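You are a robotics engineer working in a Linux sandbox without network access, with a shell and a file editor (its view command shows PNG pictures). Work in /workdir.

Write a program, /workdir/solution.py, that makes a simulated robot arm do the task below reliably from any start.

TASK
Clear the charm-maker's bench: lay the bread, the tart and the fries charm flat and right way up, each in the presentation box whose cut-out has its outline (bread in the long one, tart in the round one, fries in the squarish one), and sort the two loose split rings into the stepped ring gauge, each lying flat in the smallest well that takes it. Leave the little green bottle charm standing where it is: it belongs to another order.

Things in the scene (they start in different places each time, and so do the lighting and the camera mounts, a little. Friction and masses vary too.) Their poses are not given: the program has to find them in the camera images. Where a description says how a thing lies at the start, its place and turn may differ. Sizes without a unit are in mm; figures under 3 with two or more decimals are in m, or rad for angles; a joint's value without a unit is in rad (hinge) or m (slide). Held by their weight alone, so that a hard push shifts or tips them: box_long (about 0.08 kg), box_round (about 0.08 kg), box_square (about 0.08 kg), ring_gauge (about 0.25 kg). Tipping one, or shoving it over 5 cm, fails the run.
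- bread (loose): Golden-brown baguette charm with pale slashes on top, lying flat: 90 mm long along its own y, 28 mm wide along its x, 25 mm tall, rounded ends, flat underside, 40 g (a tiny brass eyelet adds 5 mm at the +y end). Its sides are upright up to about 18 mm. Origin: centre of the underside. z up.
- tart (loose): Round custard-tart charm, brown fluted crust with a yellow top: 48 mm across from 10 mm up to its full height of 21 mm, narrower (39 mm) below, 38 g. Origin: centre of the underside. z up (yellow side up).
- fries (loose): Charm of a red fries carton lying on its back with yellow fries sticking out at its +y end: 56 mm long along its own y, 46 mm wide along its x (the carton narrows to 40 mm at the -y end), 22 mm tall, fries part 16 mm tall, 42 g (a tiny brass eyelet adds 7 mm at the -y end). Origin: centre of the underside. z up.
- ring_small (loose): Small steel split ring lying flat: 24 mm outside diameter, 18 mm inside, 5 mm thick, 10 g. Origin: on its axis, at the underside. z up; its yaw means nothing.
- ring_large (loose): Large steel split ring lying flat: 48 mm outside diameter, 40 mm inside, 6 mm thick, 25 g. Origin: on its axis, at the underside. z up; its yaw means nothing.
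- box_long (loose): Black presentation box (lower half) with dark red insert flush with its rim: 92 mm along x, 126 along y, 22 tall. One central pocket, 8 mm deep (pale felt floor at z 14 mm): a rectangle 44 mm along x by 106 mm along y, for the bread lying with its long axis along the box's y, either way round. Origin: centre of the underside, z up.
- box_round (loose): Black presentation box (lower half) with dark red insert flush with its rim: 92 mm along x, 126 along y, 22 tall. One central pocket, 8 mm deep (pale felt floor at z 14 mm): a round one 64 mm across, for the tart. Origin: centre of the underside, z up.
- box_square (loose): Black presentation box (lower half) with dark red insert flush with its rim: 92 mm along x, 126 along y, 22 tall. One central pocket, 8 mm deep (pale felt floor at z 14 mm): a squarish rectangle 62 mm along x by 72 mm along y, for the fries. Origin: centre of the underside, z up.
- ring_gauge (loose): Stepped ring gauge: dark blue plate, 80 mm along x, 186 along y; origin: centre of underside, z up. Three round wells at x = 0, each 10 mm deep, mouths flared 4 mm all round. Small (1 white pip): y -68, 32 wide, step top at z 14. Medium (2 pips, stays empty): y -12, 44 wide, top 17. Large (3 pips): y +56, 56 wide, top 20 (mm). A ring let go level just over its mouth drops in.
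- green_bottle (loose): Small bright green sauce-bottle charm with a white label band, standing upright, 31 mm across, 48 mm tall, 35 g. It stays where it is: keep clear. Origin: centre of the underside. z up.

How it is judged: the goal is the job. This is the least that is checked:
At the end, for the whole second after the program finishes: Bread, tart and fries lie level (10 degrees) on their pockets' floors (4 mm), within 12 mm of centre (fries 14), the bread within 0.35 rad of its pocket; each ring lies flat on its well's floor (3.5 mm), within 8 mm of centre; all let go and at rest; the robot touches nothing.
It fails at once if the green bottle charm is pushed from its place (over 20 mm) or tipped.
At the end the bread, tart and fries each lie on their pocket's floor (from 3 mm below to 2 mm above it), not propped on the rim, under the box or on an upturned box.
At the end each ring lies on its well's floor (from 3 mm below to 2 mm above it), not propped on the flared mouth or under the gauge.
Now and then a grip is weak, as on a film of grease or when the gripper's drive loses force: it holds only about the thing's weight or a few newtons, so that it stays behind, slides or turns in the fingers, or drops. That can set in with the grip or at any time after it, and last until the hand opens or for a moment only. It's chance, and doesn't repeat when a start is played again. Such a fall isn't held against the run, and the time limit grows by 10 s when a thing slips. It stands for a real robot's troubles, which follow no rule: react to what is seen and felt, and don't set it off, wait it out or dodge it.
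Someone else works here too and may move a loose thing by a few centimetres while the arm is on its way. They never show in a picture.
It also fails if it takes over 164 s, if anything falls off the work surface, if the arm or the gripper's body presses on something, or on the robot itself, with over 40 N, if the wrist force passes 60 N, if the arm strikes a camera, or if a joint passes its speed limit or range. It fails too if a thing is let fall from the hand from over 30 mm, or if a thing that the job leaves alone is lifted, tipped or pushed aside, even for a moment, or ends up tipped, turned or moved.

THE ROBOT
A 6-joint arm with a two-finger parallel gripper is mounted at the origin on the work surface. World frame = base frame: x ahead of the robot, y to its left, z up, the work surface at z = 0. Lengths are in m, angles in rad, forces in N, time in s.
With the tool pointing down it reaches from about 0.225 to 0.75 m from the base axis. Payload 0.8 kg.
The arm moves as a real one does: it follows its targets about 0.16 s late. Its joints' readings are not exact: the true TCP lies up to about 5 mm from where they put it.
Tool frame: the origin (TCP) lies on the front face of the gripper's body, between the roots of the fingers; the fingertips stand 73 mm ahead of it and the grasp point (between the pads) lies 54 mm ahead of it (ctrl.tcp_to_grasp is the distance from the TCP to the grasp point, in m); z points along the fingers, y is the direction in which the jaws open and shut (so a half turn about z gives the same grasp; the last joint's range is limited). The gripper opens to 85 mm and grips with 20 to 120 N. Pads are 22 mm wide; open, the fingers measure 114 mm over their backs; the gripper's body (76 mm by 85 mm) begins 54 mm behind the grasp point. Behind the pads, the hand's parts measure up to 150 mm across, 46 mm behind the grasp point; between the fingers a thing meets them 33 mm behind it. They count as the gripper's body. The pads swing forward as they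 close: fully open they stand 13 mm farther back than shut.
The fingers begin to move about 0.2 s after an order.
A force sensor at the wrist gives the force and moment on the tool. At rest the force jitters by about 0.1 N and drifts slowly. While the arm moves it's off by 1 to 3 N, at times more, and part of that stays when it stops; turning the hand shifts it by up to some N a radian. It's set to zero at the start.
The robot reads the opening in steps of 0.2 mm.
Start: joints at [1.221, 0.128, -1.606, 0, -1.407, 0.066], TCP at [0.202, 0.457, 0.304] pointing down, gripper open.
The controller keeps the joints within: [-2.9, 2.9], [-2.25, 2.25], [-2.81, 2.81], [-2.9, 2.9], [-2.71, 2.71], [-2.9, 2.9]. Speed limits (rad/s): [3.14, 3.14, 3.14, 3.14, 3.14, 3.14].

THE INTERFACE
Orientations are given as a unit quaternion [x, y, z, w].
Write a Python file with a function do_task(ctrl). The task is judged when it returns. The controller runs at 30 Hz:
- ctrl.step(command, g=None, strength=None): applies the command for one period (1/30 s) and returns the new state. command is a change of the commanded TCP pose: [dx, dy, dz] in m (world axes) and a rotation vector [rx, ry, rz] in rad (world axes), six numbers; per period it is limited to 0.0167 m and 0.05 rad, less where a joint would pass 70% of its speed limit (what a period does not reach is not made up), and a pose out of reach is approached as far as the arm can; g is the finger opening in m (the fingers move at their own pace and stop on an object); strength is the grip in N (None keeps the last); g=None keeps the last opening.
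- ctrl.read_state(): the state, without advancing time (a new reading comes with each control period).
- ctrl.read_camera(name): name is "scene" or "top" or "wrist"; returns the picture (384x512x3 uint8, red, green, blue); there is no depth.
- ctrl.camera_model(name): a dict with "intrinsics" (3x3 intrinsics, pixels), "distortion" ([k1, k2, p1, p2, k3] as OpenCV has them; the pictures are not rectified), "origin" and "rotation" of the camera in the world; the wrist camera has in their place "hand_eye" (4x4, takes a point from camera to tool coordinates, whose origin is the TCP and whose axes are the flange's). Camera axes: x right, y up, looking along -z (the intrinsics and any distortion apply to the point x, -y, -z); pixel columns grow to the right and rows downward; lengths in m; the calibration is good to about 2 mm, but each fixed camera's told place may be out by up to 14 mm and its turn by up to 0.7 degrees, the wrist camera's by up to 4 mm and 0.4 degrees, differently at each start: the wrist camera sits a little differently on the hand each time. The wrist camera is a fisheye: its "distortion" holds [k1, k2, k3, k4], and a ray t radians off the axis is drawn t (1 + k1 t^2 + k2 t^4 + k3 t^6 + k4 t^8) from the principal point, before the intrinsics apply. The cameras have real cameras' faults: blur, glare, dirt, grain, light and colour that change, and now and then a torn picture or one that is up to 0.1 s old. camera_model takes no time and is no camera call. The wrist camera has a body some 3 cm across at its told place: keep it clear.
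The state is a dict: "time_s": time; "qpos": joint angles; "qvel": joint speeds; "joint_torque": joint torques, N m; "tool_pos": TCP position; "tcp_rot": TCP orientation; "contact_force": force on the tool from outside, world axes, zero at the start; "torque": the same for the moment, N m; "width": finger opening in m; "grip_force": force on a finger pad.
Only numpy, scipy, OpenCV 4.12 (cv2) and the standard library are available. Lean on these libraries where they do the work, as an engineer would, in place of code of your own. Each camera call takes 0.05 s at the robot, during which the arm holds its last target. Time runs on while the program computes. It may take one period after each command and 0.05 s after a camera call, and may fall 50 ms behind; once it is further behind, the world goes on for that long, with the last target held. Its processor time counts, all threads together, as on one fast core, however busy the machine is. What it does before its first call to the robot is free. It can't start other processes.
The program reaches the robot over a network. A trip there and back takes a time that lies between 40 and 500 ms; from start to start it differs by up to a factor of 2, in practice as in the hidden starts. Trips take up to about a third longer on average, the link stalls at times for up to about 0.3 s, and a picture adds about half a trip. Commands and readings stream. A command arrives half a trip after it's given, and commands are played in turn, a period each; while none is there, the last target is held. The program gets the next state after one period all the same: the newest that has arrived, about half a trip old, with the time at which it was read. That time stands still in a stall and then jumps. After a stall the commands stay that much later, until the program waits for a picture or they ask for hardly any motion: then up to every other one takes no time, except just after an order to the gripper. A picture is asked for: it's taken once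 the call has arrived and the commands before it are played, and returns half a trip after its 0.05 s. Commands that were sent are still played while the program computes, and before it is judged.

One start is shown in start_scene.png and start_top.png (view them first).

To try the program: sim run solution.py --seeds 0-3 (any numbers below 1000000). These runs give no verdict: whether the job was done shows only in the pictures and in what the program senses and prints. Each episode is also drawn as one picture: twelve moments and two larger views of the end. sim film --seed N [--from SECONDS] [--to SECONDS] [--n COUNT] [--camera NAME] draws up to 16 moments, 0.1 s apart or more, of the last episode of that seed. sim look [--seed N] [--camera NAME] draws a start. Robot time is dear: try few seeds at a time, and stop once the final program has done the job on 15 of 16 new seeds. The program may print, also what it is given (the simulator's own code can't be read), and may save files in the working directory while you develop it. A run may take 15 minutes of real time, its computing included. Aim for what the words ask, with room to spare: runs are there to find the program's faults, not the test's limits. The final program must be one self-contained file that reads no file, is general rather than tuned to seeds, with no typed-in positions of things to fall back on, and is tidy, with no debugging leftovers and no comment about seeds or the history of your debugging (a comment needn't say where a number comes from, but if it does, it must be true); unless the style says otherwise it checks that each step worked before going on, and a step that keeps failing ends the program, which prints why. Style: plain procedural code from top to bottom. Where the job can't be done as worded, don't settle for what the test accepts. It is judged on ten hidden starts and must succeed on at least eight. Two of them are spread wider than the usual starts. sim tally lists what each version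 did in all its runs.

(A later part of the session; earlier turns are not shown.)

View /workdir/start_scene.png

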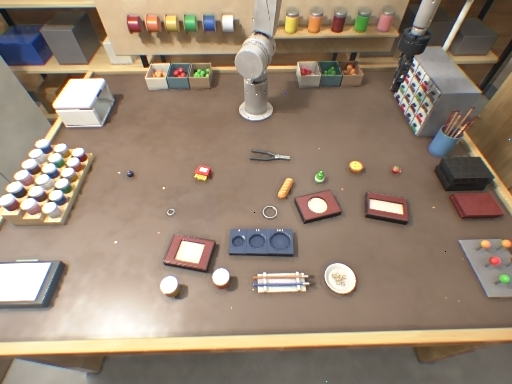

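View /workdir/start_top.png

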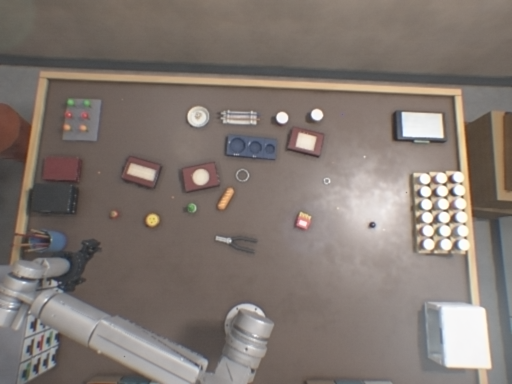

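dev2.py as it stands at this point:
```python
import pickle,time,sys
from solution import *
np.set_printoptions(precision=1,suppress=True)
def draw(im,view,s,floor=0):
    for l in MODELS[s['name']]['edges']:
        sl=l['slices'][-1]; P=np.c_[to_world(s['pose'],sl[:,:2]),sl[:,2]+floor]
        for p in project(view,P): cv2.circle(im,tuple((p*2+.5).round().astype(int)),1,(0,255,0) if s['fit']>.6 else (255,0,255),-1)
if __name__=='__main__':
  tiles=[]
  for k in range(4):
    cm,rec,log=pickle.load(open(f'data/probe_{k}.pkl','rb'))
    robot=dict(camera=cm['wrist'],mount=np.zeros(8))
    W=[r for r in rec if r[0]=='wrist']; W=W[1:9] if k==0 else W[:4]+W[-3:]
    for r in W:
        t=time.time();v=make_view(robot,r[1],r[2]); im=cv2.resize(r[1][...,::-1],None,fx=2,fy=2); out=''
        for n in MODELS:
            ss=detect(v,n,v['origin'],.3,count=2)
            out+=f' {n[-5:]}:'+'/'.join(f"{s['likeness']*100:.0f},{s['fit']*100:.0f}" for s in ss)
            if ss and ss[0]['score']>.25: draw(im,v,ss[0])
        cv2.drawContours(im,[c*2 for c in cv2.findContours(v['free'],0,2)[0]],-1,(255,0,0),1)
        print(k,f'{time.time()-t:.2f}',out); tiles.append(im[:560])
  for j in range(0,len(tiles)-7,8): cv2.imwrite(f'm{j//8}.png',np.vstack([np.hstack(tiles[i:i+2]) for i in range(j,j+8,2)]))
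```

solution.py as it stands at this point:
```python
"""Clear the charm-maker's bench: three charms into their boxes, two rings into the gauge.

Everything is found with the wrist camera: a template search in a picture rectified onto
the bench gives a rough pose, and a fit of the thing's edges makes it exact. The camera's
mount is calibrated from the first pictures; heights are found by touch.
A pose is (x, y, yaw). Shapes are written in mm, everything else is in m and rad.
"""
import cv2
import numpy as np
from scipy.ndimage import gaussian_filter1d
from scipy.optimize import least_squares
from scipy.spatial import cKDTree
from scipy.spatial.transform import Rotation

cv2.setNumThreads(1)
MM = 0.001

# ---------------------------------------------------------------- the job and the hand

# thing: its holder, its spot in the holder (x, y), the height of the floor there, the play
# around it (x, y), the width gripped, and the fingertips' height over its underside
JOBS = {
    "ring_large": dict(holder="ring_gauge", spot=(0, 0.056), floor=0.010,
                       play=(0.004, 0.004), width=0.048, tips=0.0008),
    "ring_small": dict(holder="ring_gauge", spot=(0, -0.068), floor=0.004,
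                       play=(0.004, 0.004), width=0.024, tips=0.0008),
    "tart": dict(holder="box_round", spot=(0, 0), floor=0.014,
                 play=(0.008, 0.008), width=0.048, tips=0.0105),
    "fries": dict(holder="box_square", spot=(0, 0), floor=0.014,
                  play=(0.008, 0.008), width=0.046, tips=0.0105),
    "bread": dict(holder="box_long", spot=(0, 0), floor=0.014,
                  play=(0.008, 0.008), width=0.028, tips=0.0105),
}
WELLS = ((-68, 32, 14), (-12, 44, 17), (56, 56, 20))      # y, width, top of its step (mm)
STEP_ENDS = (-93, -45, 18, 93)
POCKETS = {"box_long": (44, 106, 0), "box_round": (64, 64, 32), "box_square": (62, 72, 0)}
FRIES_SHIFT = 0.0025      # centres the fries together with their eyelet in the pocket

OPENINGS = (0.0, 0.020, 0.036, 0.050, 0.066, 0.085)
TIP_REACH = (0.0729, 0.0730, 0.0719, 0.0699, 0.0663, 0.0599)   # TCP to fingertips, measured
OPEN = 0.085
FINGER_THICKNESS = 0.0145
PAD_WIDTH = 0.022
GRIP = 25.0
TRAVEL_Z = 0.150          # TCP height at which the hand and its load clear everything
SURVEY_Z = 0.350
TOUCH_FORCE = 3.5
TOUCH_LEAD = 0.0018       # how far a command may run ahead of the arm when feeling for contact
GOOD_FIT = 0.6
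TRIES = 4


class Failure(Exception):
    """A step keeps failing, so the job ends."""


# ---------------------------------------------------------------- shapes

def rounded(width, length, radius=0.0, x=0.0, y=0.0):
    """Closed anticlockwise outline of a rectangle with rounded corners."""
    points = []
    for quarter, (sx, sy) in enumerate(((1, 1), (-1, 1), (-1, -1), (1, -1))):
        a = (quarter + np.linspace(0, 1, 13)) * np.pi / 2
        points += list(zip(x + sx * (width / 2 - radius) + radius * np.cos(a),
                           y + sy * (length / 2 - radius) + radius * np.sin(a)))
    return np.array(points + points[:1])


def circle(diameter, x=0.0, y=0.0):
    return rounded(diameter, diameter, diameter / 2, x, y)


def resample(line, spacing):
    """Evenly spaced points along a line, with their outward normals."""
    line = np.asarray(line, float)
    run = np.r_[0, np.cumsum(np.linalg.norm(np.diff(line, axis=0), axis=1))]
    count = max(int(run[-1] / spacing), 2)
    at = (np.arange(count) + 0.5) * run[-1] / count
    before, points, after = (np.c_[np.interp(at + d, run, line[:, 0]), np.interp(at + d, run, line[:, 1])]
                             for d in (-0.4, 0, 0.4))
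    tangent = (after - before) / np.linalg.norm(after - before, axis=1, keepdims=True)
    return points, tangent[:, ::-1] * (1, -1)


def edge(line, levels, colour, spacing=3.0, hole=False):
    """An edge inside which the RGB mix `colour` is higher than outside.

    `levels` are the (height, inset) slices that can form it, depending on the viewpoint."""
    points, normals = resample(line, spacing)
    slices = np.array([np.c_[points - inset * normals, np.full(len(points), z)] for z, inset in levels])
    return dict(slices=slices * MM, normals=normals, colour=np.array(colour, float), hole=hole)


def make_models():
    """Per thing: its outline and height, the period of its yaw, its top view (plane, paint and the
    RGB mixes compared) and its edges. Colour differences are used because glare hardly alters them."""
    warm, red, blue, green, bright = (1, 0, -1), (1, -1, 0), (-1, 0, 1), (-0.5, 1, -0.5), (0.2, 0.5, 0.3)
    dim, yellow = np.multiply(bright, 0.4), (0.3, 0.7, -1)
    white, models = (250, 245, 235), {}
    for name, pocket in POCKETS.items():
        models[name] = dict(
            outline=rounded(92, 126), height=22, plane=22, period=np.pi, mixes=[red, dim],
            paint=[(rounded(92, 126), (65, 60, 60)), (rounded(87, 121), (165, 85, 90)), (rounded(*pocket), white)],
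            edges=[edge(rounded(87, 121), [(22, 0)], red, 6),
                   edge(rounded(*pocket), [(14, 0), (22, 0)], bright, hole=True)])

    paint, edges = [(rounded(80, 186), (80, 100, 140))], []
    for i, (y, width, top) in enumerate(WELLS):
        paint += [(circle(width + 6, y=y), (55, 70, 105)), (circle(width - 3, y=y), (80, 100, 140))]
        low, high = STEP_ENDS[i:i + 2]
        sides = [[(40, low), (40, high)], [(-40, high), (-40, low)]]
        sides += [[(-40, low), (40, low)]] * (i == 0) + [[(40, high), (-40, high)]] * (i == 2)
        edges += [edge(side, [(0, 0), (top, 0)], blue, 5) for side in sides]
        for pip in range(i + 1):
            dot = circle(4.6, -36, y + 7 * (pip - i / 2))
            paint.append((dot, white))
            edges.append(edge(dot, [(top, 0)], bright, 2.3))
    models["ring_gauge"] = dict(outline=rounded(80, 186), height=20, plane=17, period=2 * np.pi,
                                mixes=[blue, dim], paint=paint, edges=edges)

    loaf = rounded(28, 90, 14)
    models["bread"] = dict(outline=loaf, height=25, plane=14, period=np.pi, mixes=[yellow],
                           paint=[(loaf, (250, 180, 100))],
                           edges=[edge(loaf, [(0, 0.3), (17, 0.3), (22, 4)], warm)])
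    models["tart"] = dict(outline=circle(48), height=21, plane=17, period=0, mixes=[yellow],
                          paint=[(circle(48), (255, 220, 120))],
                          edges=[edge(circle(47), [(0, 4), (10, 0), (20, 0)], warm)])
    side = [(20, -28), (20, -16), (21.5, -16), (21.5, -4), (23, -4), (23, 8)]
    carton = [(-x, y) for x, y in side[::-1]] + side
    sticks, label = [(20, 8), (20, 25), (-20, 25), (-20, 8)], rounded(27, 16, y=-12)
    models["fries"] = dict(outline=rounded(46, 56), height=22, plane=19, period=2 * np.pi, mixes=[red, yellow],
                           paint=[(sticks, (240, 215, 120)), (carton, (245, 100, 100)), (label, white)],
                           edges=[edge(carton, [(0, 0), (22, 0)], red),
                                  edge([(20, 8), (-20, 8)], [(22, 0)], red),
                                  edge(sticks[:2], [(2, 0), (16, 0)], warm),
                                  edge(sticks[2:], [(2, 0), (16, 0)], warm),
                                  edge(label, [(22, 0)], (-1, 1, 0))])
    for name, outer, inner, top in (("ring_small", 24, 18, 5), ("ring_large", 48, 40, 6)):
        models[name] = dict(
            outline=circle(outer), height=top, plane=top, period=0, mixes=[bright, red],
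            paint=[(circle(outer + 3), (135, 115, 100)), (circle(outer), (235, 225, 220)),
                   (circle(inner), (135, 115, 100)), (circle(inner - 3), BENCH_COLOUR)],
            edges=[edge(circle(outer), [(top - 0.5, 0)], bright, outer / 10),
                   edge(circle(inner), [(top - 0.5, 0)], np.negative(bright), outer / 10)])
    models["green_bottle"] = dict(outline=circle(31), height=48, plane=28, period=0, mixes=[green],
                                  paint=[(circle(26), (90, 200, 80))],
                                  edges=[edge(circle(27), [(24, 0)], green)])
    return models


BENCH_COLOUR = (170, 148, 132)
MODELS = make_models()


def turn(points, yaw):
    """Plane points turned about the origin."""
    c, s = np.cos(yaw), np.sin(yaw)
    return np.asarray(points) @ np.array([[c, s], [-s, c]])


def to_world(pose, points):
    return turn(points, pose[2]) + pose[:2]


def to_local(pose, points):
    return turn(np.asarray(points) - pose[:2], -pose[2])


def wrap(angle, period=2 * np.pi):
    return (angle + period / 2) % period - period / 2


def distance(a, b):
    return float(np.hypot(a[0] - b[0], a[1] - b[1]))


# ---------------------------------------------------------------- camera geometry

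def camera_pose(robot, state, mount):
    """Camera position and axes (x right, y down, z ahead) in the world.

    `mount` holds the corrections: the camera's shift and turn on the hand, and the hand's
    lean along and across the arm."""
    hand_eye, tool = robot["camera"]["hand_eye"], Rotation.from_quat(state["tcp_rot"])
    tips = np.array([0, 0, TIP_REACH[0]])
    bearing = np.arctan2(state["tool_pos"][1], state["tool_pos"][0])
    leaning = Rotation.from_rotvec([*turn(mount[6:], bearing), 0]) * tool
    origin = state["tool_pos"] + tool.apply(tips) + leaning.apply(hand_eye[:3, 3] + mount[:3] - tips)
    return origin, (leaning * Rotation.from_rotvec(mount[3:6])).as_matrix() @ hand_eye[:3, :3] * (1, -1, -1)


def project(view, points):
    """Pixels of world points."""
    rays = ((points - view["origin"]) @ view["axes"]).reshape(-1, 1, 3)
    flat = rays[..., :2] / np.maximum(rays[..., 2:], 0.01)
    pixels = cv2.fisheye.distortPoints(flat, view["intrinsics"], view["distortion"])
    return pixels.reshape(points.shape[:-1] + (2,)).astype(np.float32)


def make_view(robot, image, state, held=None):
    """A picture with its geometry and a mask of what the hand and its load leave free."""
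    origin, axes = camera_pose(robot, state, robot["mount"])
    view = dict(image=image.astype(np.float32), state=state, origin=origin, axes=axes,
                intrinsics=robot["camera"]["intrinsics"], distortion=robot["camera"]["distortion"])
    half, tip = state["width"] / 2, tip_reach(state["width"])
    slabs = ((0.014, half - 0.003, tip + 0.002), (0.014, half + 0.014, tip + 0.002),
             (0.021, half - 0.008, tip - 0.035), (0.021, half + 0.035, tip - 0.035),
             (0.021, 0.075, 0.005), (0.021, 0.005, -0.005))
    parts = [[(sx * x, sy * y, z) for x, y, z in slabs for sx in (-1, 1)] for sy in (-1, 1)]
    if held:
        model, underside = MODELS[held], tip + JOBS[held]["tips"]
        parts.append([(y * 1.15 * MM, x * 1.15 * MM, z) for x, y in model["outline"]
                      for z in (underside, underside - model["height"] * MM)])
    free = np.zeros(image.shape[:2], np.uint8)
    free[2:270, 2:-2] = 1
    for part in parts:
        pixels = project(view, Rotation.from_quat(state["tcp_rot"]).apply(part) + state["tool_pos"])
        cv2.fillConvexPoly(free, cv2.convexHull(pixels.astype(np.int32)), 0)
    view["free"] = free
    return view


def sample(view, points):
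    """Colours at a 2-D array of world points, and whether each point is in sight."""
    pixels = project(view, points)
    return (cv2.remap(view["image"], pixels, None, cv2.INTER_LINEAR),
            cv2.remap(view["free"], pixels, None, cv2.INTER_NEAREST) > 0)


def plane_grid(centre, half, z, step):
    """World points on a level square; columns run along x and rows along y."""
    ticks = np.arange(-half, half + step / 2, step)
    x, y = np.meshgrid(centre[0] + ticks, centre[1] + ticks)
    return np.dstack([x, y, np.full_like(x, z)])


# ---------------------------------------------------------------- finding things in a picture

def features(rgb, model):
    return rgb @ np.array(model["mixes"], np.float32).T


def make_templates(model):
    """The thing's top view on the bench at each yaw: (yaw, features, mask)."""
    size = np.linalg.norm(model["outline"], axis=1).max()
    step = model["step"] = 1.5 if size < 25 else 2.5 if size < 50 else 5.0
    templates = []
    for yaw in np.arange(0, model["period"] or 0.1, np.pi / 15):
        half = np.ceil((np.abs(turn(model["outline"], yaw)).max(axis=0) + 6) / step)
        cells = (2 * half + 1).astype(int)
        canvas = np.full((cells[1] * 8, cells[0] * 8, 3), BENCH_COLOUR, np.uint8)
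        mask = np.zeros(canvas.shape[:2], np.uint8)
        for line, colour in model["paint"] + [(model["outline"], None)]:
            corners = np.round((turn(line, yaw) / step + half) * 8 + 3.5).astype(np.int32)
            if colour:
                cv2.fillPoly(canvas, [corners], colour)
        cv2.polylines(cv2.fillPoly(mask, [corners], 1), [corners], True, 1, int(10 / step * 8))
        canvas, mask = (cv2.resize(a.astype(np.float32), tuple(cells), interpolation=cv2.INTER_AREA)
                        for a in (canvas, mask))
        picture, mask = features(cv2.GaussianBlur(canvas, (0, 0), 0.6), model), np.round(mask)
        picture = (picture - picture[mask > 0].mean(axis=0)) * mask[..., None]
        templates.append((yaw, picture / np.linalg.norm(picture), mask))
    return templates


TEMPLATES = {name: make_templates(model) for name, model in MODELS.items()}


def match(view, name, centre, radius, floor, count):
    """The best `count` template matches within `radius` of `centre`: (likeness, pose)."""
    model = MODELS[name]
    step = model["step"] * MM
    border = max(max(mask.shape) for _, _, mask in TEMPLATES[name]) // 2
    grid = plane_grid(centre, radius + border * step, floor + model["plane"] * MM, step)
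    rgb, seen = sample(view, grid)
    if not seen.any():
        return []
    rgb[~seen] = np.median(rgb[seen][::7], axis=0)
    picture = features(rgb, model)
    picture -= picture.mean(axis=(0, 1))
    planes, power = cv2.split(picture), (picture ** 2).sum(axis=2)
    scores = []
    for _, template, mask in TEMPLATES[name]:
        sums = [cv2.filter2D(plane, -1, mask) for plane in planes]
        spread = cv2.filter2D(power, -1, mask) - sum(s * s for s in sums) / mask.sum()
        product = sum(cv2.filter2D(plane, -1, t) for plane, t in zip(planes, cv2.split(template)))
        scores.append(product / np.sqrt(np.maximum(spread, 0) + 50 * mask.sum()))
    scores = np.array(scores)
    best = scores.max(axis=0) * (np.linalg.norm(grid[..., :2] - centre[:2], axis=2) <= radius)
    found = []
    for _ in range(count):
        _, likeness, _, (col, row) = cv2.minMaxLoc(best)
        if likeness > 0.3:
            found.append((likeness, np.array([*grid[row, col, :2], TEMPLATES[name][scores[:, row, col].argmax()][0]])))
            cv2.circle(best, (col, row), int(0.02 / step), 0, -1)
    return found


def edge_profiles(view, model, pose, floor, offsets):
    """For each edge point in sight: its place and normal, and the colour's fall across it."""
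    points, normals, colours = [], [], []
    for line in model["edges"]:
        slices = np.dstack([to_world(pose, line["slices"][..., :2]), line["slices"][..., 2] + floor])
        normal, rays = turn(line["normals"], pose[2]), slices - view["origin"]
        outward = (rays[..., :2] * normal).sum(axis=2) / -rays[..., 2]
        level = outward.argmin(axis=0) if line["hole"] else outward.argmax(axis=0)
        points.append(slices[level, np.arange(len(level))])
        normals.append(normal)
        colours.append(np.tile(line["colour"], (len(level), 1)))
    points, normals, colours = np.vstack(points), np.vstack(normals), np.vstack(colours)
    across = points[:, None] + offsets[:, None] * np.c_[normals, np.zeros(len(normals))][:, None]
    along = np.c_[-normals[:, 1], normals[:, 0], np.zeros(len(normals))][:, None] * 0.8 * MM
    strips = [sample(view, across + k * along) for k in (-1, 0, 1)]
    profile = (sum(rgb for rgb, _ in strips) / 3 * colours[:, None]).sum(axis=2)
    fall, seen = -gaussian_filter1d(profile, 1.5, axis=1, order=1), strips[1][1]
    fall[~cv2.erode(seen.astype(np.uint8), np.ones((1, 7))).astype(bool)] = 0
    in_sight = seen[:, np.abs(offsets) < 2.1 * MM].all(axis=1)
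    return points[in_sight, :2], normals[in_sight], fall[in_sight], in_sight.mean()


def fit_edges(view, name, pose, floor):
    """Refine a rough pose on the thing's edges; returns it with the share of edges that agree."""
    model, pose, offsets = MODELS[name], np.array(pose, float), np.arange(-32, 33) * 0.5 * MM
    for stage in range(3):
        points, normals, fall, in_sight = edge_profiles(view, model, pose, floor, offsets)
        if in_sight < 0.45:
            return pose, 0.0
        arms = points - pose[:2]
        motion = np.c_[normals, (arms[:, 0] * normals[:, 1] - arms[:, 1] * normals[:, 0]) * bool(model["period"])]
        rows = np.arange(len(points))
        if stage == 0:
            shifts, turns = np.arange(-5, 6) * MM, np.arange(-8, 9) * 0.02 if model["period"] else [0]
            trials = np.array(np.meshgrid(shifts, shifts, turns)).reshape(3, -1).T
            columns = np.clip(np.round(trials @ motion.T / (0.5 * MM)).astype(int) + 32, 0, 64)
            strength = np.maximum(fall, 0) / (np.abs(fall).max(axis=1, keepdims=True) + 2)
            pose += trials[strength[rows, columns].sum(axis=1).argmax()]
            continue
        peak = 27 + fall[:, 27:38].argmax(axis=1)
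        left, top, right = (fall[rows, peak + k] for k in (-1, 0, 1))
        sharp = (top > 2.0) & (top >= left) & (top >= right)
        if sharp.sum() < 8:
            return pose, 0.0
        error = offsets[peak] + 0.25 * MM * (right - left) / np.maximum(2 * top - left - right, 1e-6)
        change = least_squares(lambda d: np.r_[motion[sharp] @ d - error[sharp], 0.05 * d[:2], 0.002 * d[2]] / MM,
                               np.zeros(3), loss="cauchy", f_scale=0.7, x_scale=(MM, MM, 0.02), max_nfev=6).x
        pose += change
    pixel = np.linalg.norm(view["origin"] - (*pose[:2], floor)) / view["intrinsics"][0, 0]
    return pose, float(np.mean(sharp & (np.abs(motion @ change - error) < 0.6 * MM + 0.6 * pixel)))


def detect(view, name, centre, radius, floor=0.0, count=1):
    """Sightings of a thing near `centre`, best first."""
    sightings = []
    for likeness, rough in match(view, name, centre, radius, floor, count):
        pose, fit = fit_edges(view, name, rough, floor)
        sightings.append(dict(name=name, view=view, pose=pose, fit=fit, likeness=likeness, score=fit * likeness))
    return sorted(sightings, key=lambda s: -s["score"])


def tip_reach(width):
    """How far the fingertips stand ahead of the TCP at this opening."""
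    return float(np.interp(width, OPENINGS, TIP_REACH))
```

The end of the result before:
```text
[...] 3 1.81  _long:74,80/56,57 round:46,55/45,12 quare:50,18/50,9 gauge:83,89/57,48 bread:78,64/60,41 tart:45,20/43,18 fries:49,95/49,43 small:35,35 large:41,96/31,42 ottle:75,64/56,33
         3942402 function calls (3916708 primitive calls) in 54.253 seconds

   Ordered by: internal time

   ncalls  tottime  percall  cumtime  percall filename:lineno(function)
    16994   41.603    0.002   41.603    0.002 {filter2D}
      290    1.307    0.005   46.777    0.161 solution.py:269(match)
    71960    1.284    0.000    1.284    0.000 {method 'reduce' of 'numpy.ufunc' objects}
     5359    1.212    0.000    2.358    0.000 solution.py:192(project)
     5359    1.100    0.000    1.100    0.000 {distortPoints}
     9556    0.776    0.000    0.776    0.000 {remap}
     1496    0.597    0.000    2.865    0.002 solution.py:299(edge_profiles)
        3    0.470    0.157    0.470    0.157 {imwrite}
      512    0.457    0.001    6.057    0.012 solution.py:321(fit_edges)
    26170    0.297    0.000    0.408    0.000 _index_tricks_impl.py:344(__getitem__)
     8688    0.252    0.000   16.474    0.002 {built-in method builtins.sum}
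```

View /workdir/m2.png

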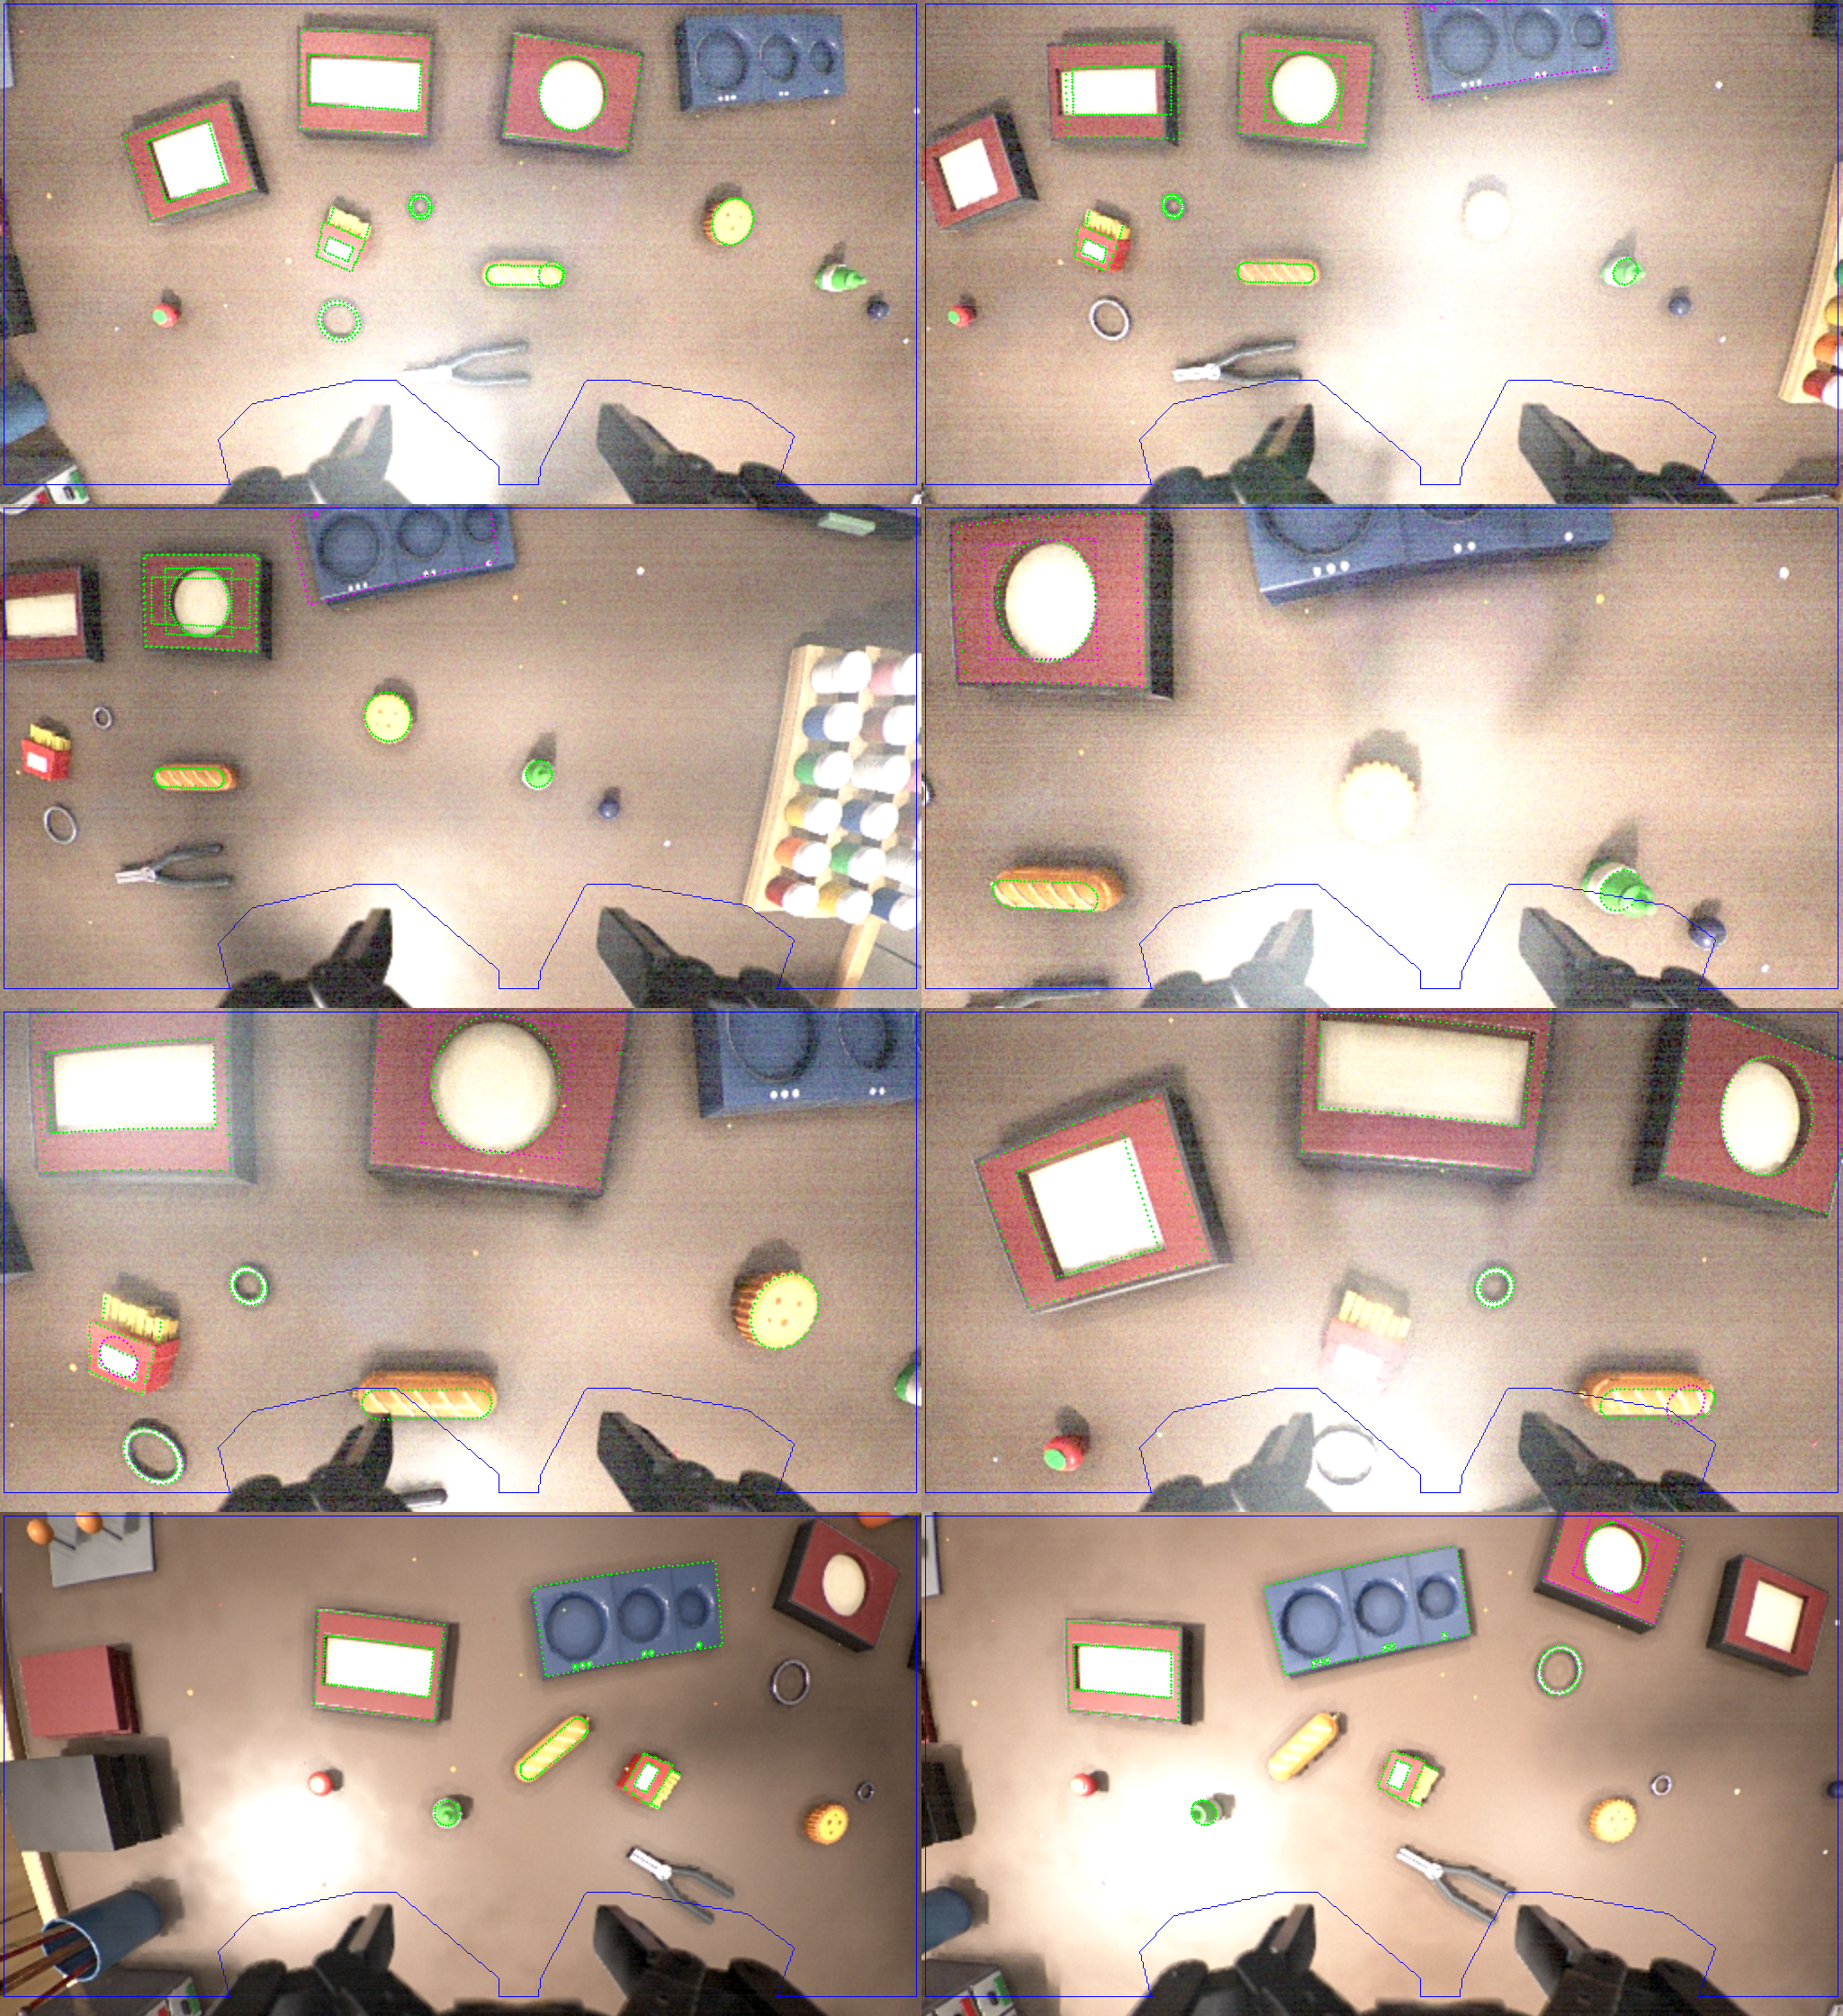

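```bash
cd /workdir; python3 - <<'E'
s=open('solution.py').read()
a=s.index("def make_templates");b=s.index("def edge_profiles")
s=s[:a]+'''def make_template(model):
    """The thing's top view with a little bench around it, and the size of its cells."""
    size = np.abs(model["outline"]).max(axis=0)
    step = 1.5 if size.max() < 20 else 2.0 if size.max() < 25 else 2.5 if size.max() < 50 else 4.0
    half = np.round((size + 5) / step)
    cells = (2 * half + 1).astype(int)
    canvas = np.full((cells[1] * 8, cells[0] * 8, 3), BENCH_COLOUR, np.uint8)
    for line, colour in model["paint"]:
        cv2.fillPoly(canvas, [np.round((np.divide(line, step) + half) * 8 + 3.5).astype(np.int32)], colour)
    canvas = cv2.resize(canvas.astype(np.float32), tuple(cells), interpolation=cv2.INTER_AREA)
    return features(cv2.GaussianBlur(canvas, (0, 0), 0.6), model), step * MM


TEMPLATES = {name: make_template(model) for name, model in MODELS.items()}


def match(view, name, centre, radius, floor, count):
    """The best `count` template matches within `radius` of `centre`: (likeness, pose)."""
    model, (template, step) = MODELS[name], TEMPLATES[name]
    reach, (rows, cols) = int(radius / step), template.shape[:2]
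    half = reach + max(rows, cols) // 2
    rgb, seen = sample(view, plane_grid(centre, half * step, floor + model["plane"] * MM, step))
    if not seen.any():
        return []
    rgb[~seen] = np.median(rgb[seen][::7], axis=0)
    picture = features(rgb, model)
    picture += np.random.default_rng(0).standard_normal(picture.shape, np.float32) * 3   # flat areas must not match
    window = np.array([2 * reach + cols, 2 * reach + rows])
    outside = cv2.circle(np.ones((2 * reach + 1,) * 2, np.uint8), (reach, reach), reach, 0, -1) > 0
    peaks = []
    for yaw in np.arange(0, model["period"] or 0.1, np.pi / 15):
        warp = cv2.getRotationMatrix2D((half, half), np.degrees(yaw), 1)
        warp[:, 2] += window // 2 - half
        turned = cv2.warpAffine(picture, warp, tuple(window), borderMode=cv2.BORDER_REPLICATE)
        scores = cv2.matchTemplate(turned, template, cv2.TM_CCOEFF_NORMED)
        scores[outside] = 0
        for _ in range(count):
            _, likeness, _, cell = cv2.minMaxLoc(scores)
            peaks.append((likeness, np.r_[to_world(np.r_[centre[:2], yaw], np.subtract(cell, reach) * step), yaw]))
            cv2.circle(scores, cell, int(0.03 / step), 0, -1)
    found = []
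    for likeness, pose in sorted(peaks, key=lambda peak: -peak[0]):
        if likeness > 0.35 and all(distance(pose, other) > 0.03 for _, other in found):
            found.append((likeness, pose))
    return found[:count]


'''+s[b:]
s=s.replace("""        pose, fit = fit_edges(view, name, rough, floor)
""","""        ways = (0, np.pi) if name == "ring_gauge" else (0,)      # only its pips tell the gauge's ends apart
        pose, fit = max((fit_edges(view, name, rough + (0, 0, way), floor) for way in ways), key=lambda f: f[1])
""")
s=s.replace("""        paint += [(circle(width + 6, y=y), (55, 70, 105)), (circle(width - 3, y=y), (80, 100, 140))]
""","").replace("""            dot = circle(4.6, -36, y + 7 * (pip - i / 2))
            paint.append((dot, white))
            edges.append(edge(dot, [(top, 0)], bright, 2.3))
""","""            edges.append(edge(circle(4.6, -36, y + 7 * (pip - i / 2)), [(top, 0)], bright, 2.3))
""").replace("paint, edges = [(rounded(80, 186), (80, 100, 140))], []","edges = []").replace("""plane=17, period=2 * np.pi,
                                mixes=[blue, dim], paint=paint, edges=edges)""","""plane=17, period=np.pi, mixes=[blue],
                                paint=[(rounded(80, 186), (80, 100, 140))], edges=edges)""")
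s=s.replace("""    slabs = ((0.014, half - 0.003, tip + 0.002), (0.014, half + 0.014, tip + 0.002),
             (0.021, half - 0.008, tip - 0.035), (0.021, half + 0.035, tip - 0.035),
             (0.021, 0.075, 0.005), (0.021, 0.005, -0.005))""","""    slabs = ((0.013, half - 0.002, tip + 0.002), (0.013, half + 0.010, tip + 0.002),
             (0.013, half - 0.002, tip - 0.040), (0.013, half + 0.030, tip - 0.035), (0.008, 0.080, 0.0))""")
s=s.replace("free[2:270, 2:-2]","free[2:260, 2:-2]")
s=s.replace("    for stage in range(3):","    for stage in range(4):").replace("if stage == 0:","if stage < 2:")
open('solution.py','w').write(s)
E
cat > dev5.py <<'E'
from dev2 import *
def tile(v,s,floor=0,h=None):
    n=s['name'];h=h or np.abs(MODELS[n]['outline']).max()*MM+.015
    z=floor+MODELS[n]['plane']*MM
    rgb,seen=sample(v,plane_grid(s['pose'],h,z,h/125)); im=rgb[...,::-1].astype('u1').copy(); im[~seen]=im[~seen]//2
    for l in MODELS[n]['edges']:
        slices=np.dstack([to_world(s['pose'],l['slices'][...,:2]),l['slices'][...,2]+floor]); nr=turn(l['normals'],s['pose'][2]);rays=slices-v['origin']
        o=(rays[...,:2]*nr).sum(2)/-rays[...,2]; lv=o.argmin(0) if l['hole'] else o.argmax(0); r=rays[lv,np.arange(len(lv))]
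        P=v['origin']+r*((z-v['origin'][2])/r[:,2:])
        for p in (P[:,:2]-s['pose'][:2])/h*125+125: cv2.circle(im,tuple(p.round().astype(int)),1,(0,160,0),-1)
    cv2.putText(im,f"{n[-5:]} {s['likeness']:.2f} {s['fit']:.2f} "+s.get('tag',''),(2,12),0,.42,(255,0,0),1)
    return cv2.resize(im,(250,250))
def sheet(t,fn,w=8):
    t=t+[t[0]*0]*(-len(t)%w); cv2.imwrite(fn,np.vstack([np.hstack(t[i:i+w]) for i in range(0,len(t),w)]))
if __name__=='__main__':
  T={}
  for k in range(4):
    cm,rec,log=pickle.load(open(f'data/probe_{k}.pkl','rb'))
    robot=dict(camera=cm['wrist'],mount=np.zeros(8))
    W=[r for r in rec if r[0]=='wrist']; W=W[1:9] if k==0 else W[:4]+W[-3:]
    for r in W:
        v=make_view(robot,r[1],r[2])
        for n in sys.argv[1:]:
            ss=detect(v,n,v['origin'],.26,count=2)
            if ss and ss[0]['score']>.22: T.setdefault(n,[]).append(tile(v,ss[0]))
  sheet(sum(T.values(),[]),'m.png')
E
OMP_NUM_THREADS=1 python3 dev2.py; python3 dev5.py bread tart fries
```

View /workdir/m.png

```text
0 0.88  _long:46,0/44,0 round:47,100/38,0 quare:43,0/41,0 gauge:77,94/53,0 bread:71,100/58,0 tart:53,20/56,0 fries:71,81/46,23 small: large:65,100/37,65 ottle:93,82/60,75
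0 0.79  _long:53,42/48,0 round:80,64/53,93 quare:88,99/50,0 gauge:63,0/58,0 bread:74,79/72,53 tart:59,33/56,0 fries:77,81/46,26 small:71,100 large:68,100 ottle:60,71/56,68
0 0.82  _long:77,98/53,47 round:79,57/48,27 quare:89,88/51,38 gauge:63,9/58,0 bread:67,50/69,46 tart:97,90/55,18 fries:47,29/45,24 small:83,100 large:74,100 ottle:56,39/52,36
0 0.82  _long:69,96/47,34 round:75,50/52,28 quare:84,75/55,41 gauge:52,28/57,11 bread:74,50/65,49 tart:97,98/42,0 fries:46,24/45,18 small:81,100 large:66,100 ottle:55,40/53,36
0 0.83  _long:52,41/46,6 round:76,59/41,0 quare:84,89/43,0 gauge:48,24/44,17 bread:67,61/64,47 tart:56,20/50,0 fries:66,78/48,26 small:70,100 large:64,100 ottle:54,57/54,54
0 0.78  _long:54,43 round:87,99/48,0 quare:71,55/53,0 gauge:52,0/45,0 bread:89,58/59,50 tart:55,38/63,29 fries:91,87/45,16 small: large:75,100 ottle:61,57/63,54
0 0.81  _long:51,43/53,40 round:83,93/80,63 quare:87,95/69,54 gauge:51,25/51,0 bread:69,54/66,50 tart:67,31/61,22 fries:46,28/49,22 small:76,100 large:69,100 ottle:55,39/51,29
0 0.77  _long:46,33/48,0 round:73,56/45,0 quare:69,83/50,0 gauge:71,87/47,0 bread:87,100/60,0 tart:54,18/56,0 fries:75,74/45,19 small: large:65,100 ottle:86,82/60,57
1 0.84  _long:53,46/55,41 round:91,98/81,65 quare:91,94/75,58 gauge:49,0/45,0 bread:69,63/73,56 tart:85,78/61,31 fries:45,33/45,30 small:82,100 large:56,100 ottle:53,36/52,36
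1 0.86  _long:84,96/58,40 round:93,97/58,55 quare:65,87/77,59 gauge:51,23/48,18 bread:80,73/72,44 tart:61,47/59,35 fries:42,20/42,14 small:66,100 large: ottle:68,75/67,64
1 0.87  _long:91,98/64,49 round:68,86/57,56 quare:57,51/57,44 gauge:75,99/50,0 bread:77,99/73,63 tart:66,43/53,31 fries:88,80/48,21 small: large: ottle:85,79/63,61
1 0.82  _long:90,97/61,46 round:55,54 quare:55,44/38,0 gauge:80,99/47,50 bread:74,44/71,41 tart:52,35/53,31 fries:90,94/49,27 small: large: ottle:97,89/57,43
1 0.83  _long:77,97/52,43 round:48,29/50,26 quare:49,50/51,40 gauge:74,100/47,40 bread:75,63/77,41 tart:65,29/60,20 fries:87,81/53,17 small: large: ottle:57,32/54,29
1 0.82  _long:78,90/54,54 round:78,75/52,47 quare:63,51/50,38 gauge:47,6/45,0 bread:84,57/70,47 tart:91,53/63,27 fries:73,99/53,30 small:67,100 large: ottle:69,58/67,54
1 0.84  _long:52,43/55,29 round:89,97/64,63 quare:68,86/73,54 gauge:47,35/54,0 bread:70,82/64,53 tart:87,96/76,33 fries:50,31/49,31 small:73,100 large:70,100 ottle:52,32/47,32
2 0.82  _long:85,91/58,50 round:83,62/53,58 quare:94,91/51,51 gauge:51,26/66,0 bread:93,83/68,50 tart:59,37/57,29 fries:91,88/48,14 small:83,100 large:68,98 ottle:56,32/52,32
2 0.84  _long:84,92/61,53 round:89,99/80,62 quare:90,89/75,66 gauge:59,0/49,0 bread:69,90/63,39 tart:78,96/55,29 fries:69,67/49,19 small:77,100 large:59,100 ottle:62,57/60,54
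2 0.82  _long:68,70/53,59 round:89,100/47,24 quare:74,61/41,44 gauge:75,91/47,0 bread:93,97/62,43 tart:58,47/59,33 fries:64,86/44,30 small:82,100 large: ottle:78,82/58,32
2 0.76  _long:51,64/44,0 round:85,98/42,15 quare:72,58/49,0 gauge:71,57/60,45 bread:92,99/59,59 tart:79,71/56,43 fries:47,27/45,16 small: large: ottle:96,86/49,32
2 0.82  _long:51,49/41,0 round:86,69 quare:73,54/40,0 gauge:46,11/48,8 bread:86,70/62,49 tart:58,39/58,35 fries:48,31/50,28 small: large: ottle:72,79/56,46
2 0.83  _long:79,80/54,46 round:83,89/53,26 quare:65,41/52,30 gauge:47,37/52,18 bread:76,69/60,44 tart:68,84/58,33 fries:69,76/51,29 small:80,100 large:61,100 ottle:55,50/53,43
2 0.83  _long:71,86/53,37 round:82,99/80,53 quare:89,63/67,61 gauge:48,41/46,31 bread:81,59/70,51 tart:53,42/52,35 fries:54,30/52,0 small:76,100 large: ottle:59,53/57,50
3 0.80  _long:89,98/61,45 round:52,56 quare:52,44 gauge:93,97/51,0 bread:88,100/68,41 tart:54,29/49,27 fries:82,91/40,18 small: large: ottle:95,93/66,68
3 0.84  _long:82,88/45,24 round:85,99/52,19 quare:67,54/52,43 gauge:94,96/56,0 bread:59,69/64,49 tart:59,98/55,35 fries:83,83/47,17 small: large:67,100 ottle:87,86/58,64
3 0.83  _long:56,41/47,30 round:81,97/85,64 quare:90,97/66,50 gauge:86,97/53,0 bread:73,56/73,47 tart:79,80/56,45 fries:73,71/47,26 small:76,100 large:67,100 ottle:57,71/60,57
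3 0.82  _long:57,43/50,26 round:81,92/85,65 quare:92,98/65,48 gauge:42,24/55,11 bread:69,57/68,52 tart:90,100/58,27 fries:45,24/54,18 small:68,100 large:73,100 ottle:55,39/54,39
3 0.80  _long:45,30/38,14 round:80,54/46,0 quare:80,95/43,0 gauge:47,12/51,0 bread:63,51/50,0 tart:82,96/55,29 fries:46,26/45,16 small:67,100 large:58,100 ottle:51,36/52,0
3 0.81  _long:44,17/43,9 round:55,100/43,12 quare:47,14/45,0 gauge:79,93/51,26 bread:67,57/65,0 tart:57,33/53,0 fries:51,69/48,0 small:59,100 large:55,100 ottle:72,79/65,43
3 0.82  _long:76,80/55,43 round:49,54/38,9 quare:50,44/47,11 gauge:93,89/57,38 bread:88,64/69,43 tart:51,17/50,0 fries:61,94/45,14 small:36,35 large: ottle:79,64/53,36
```

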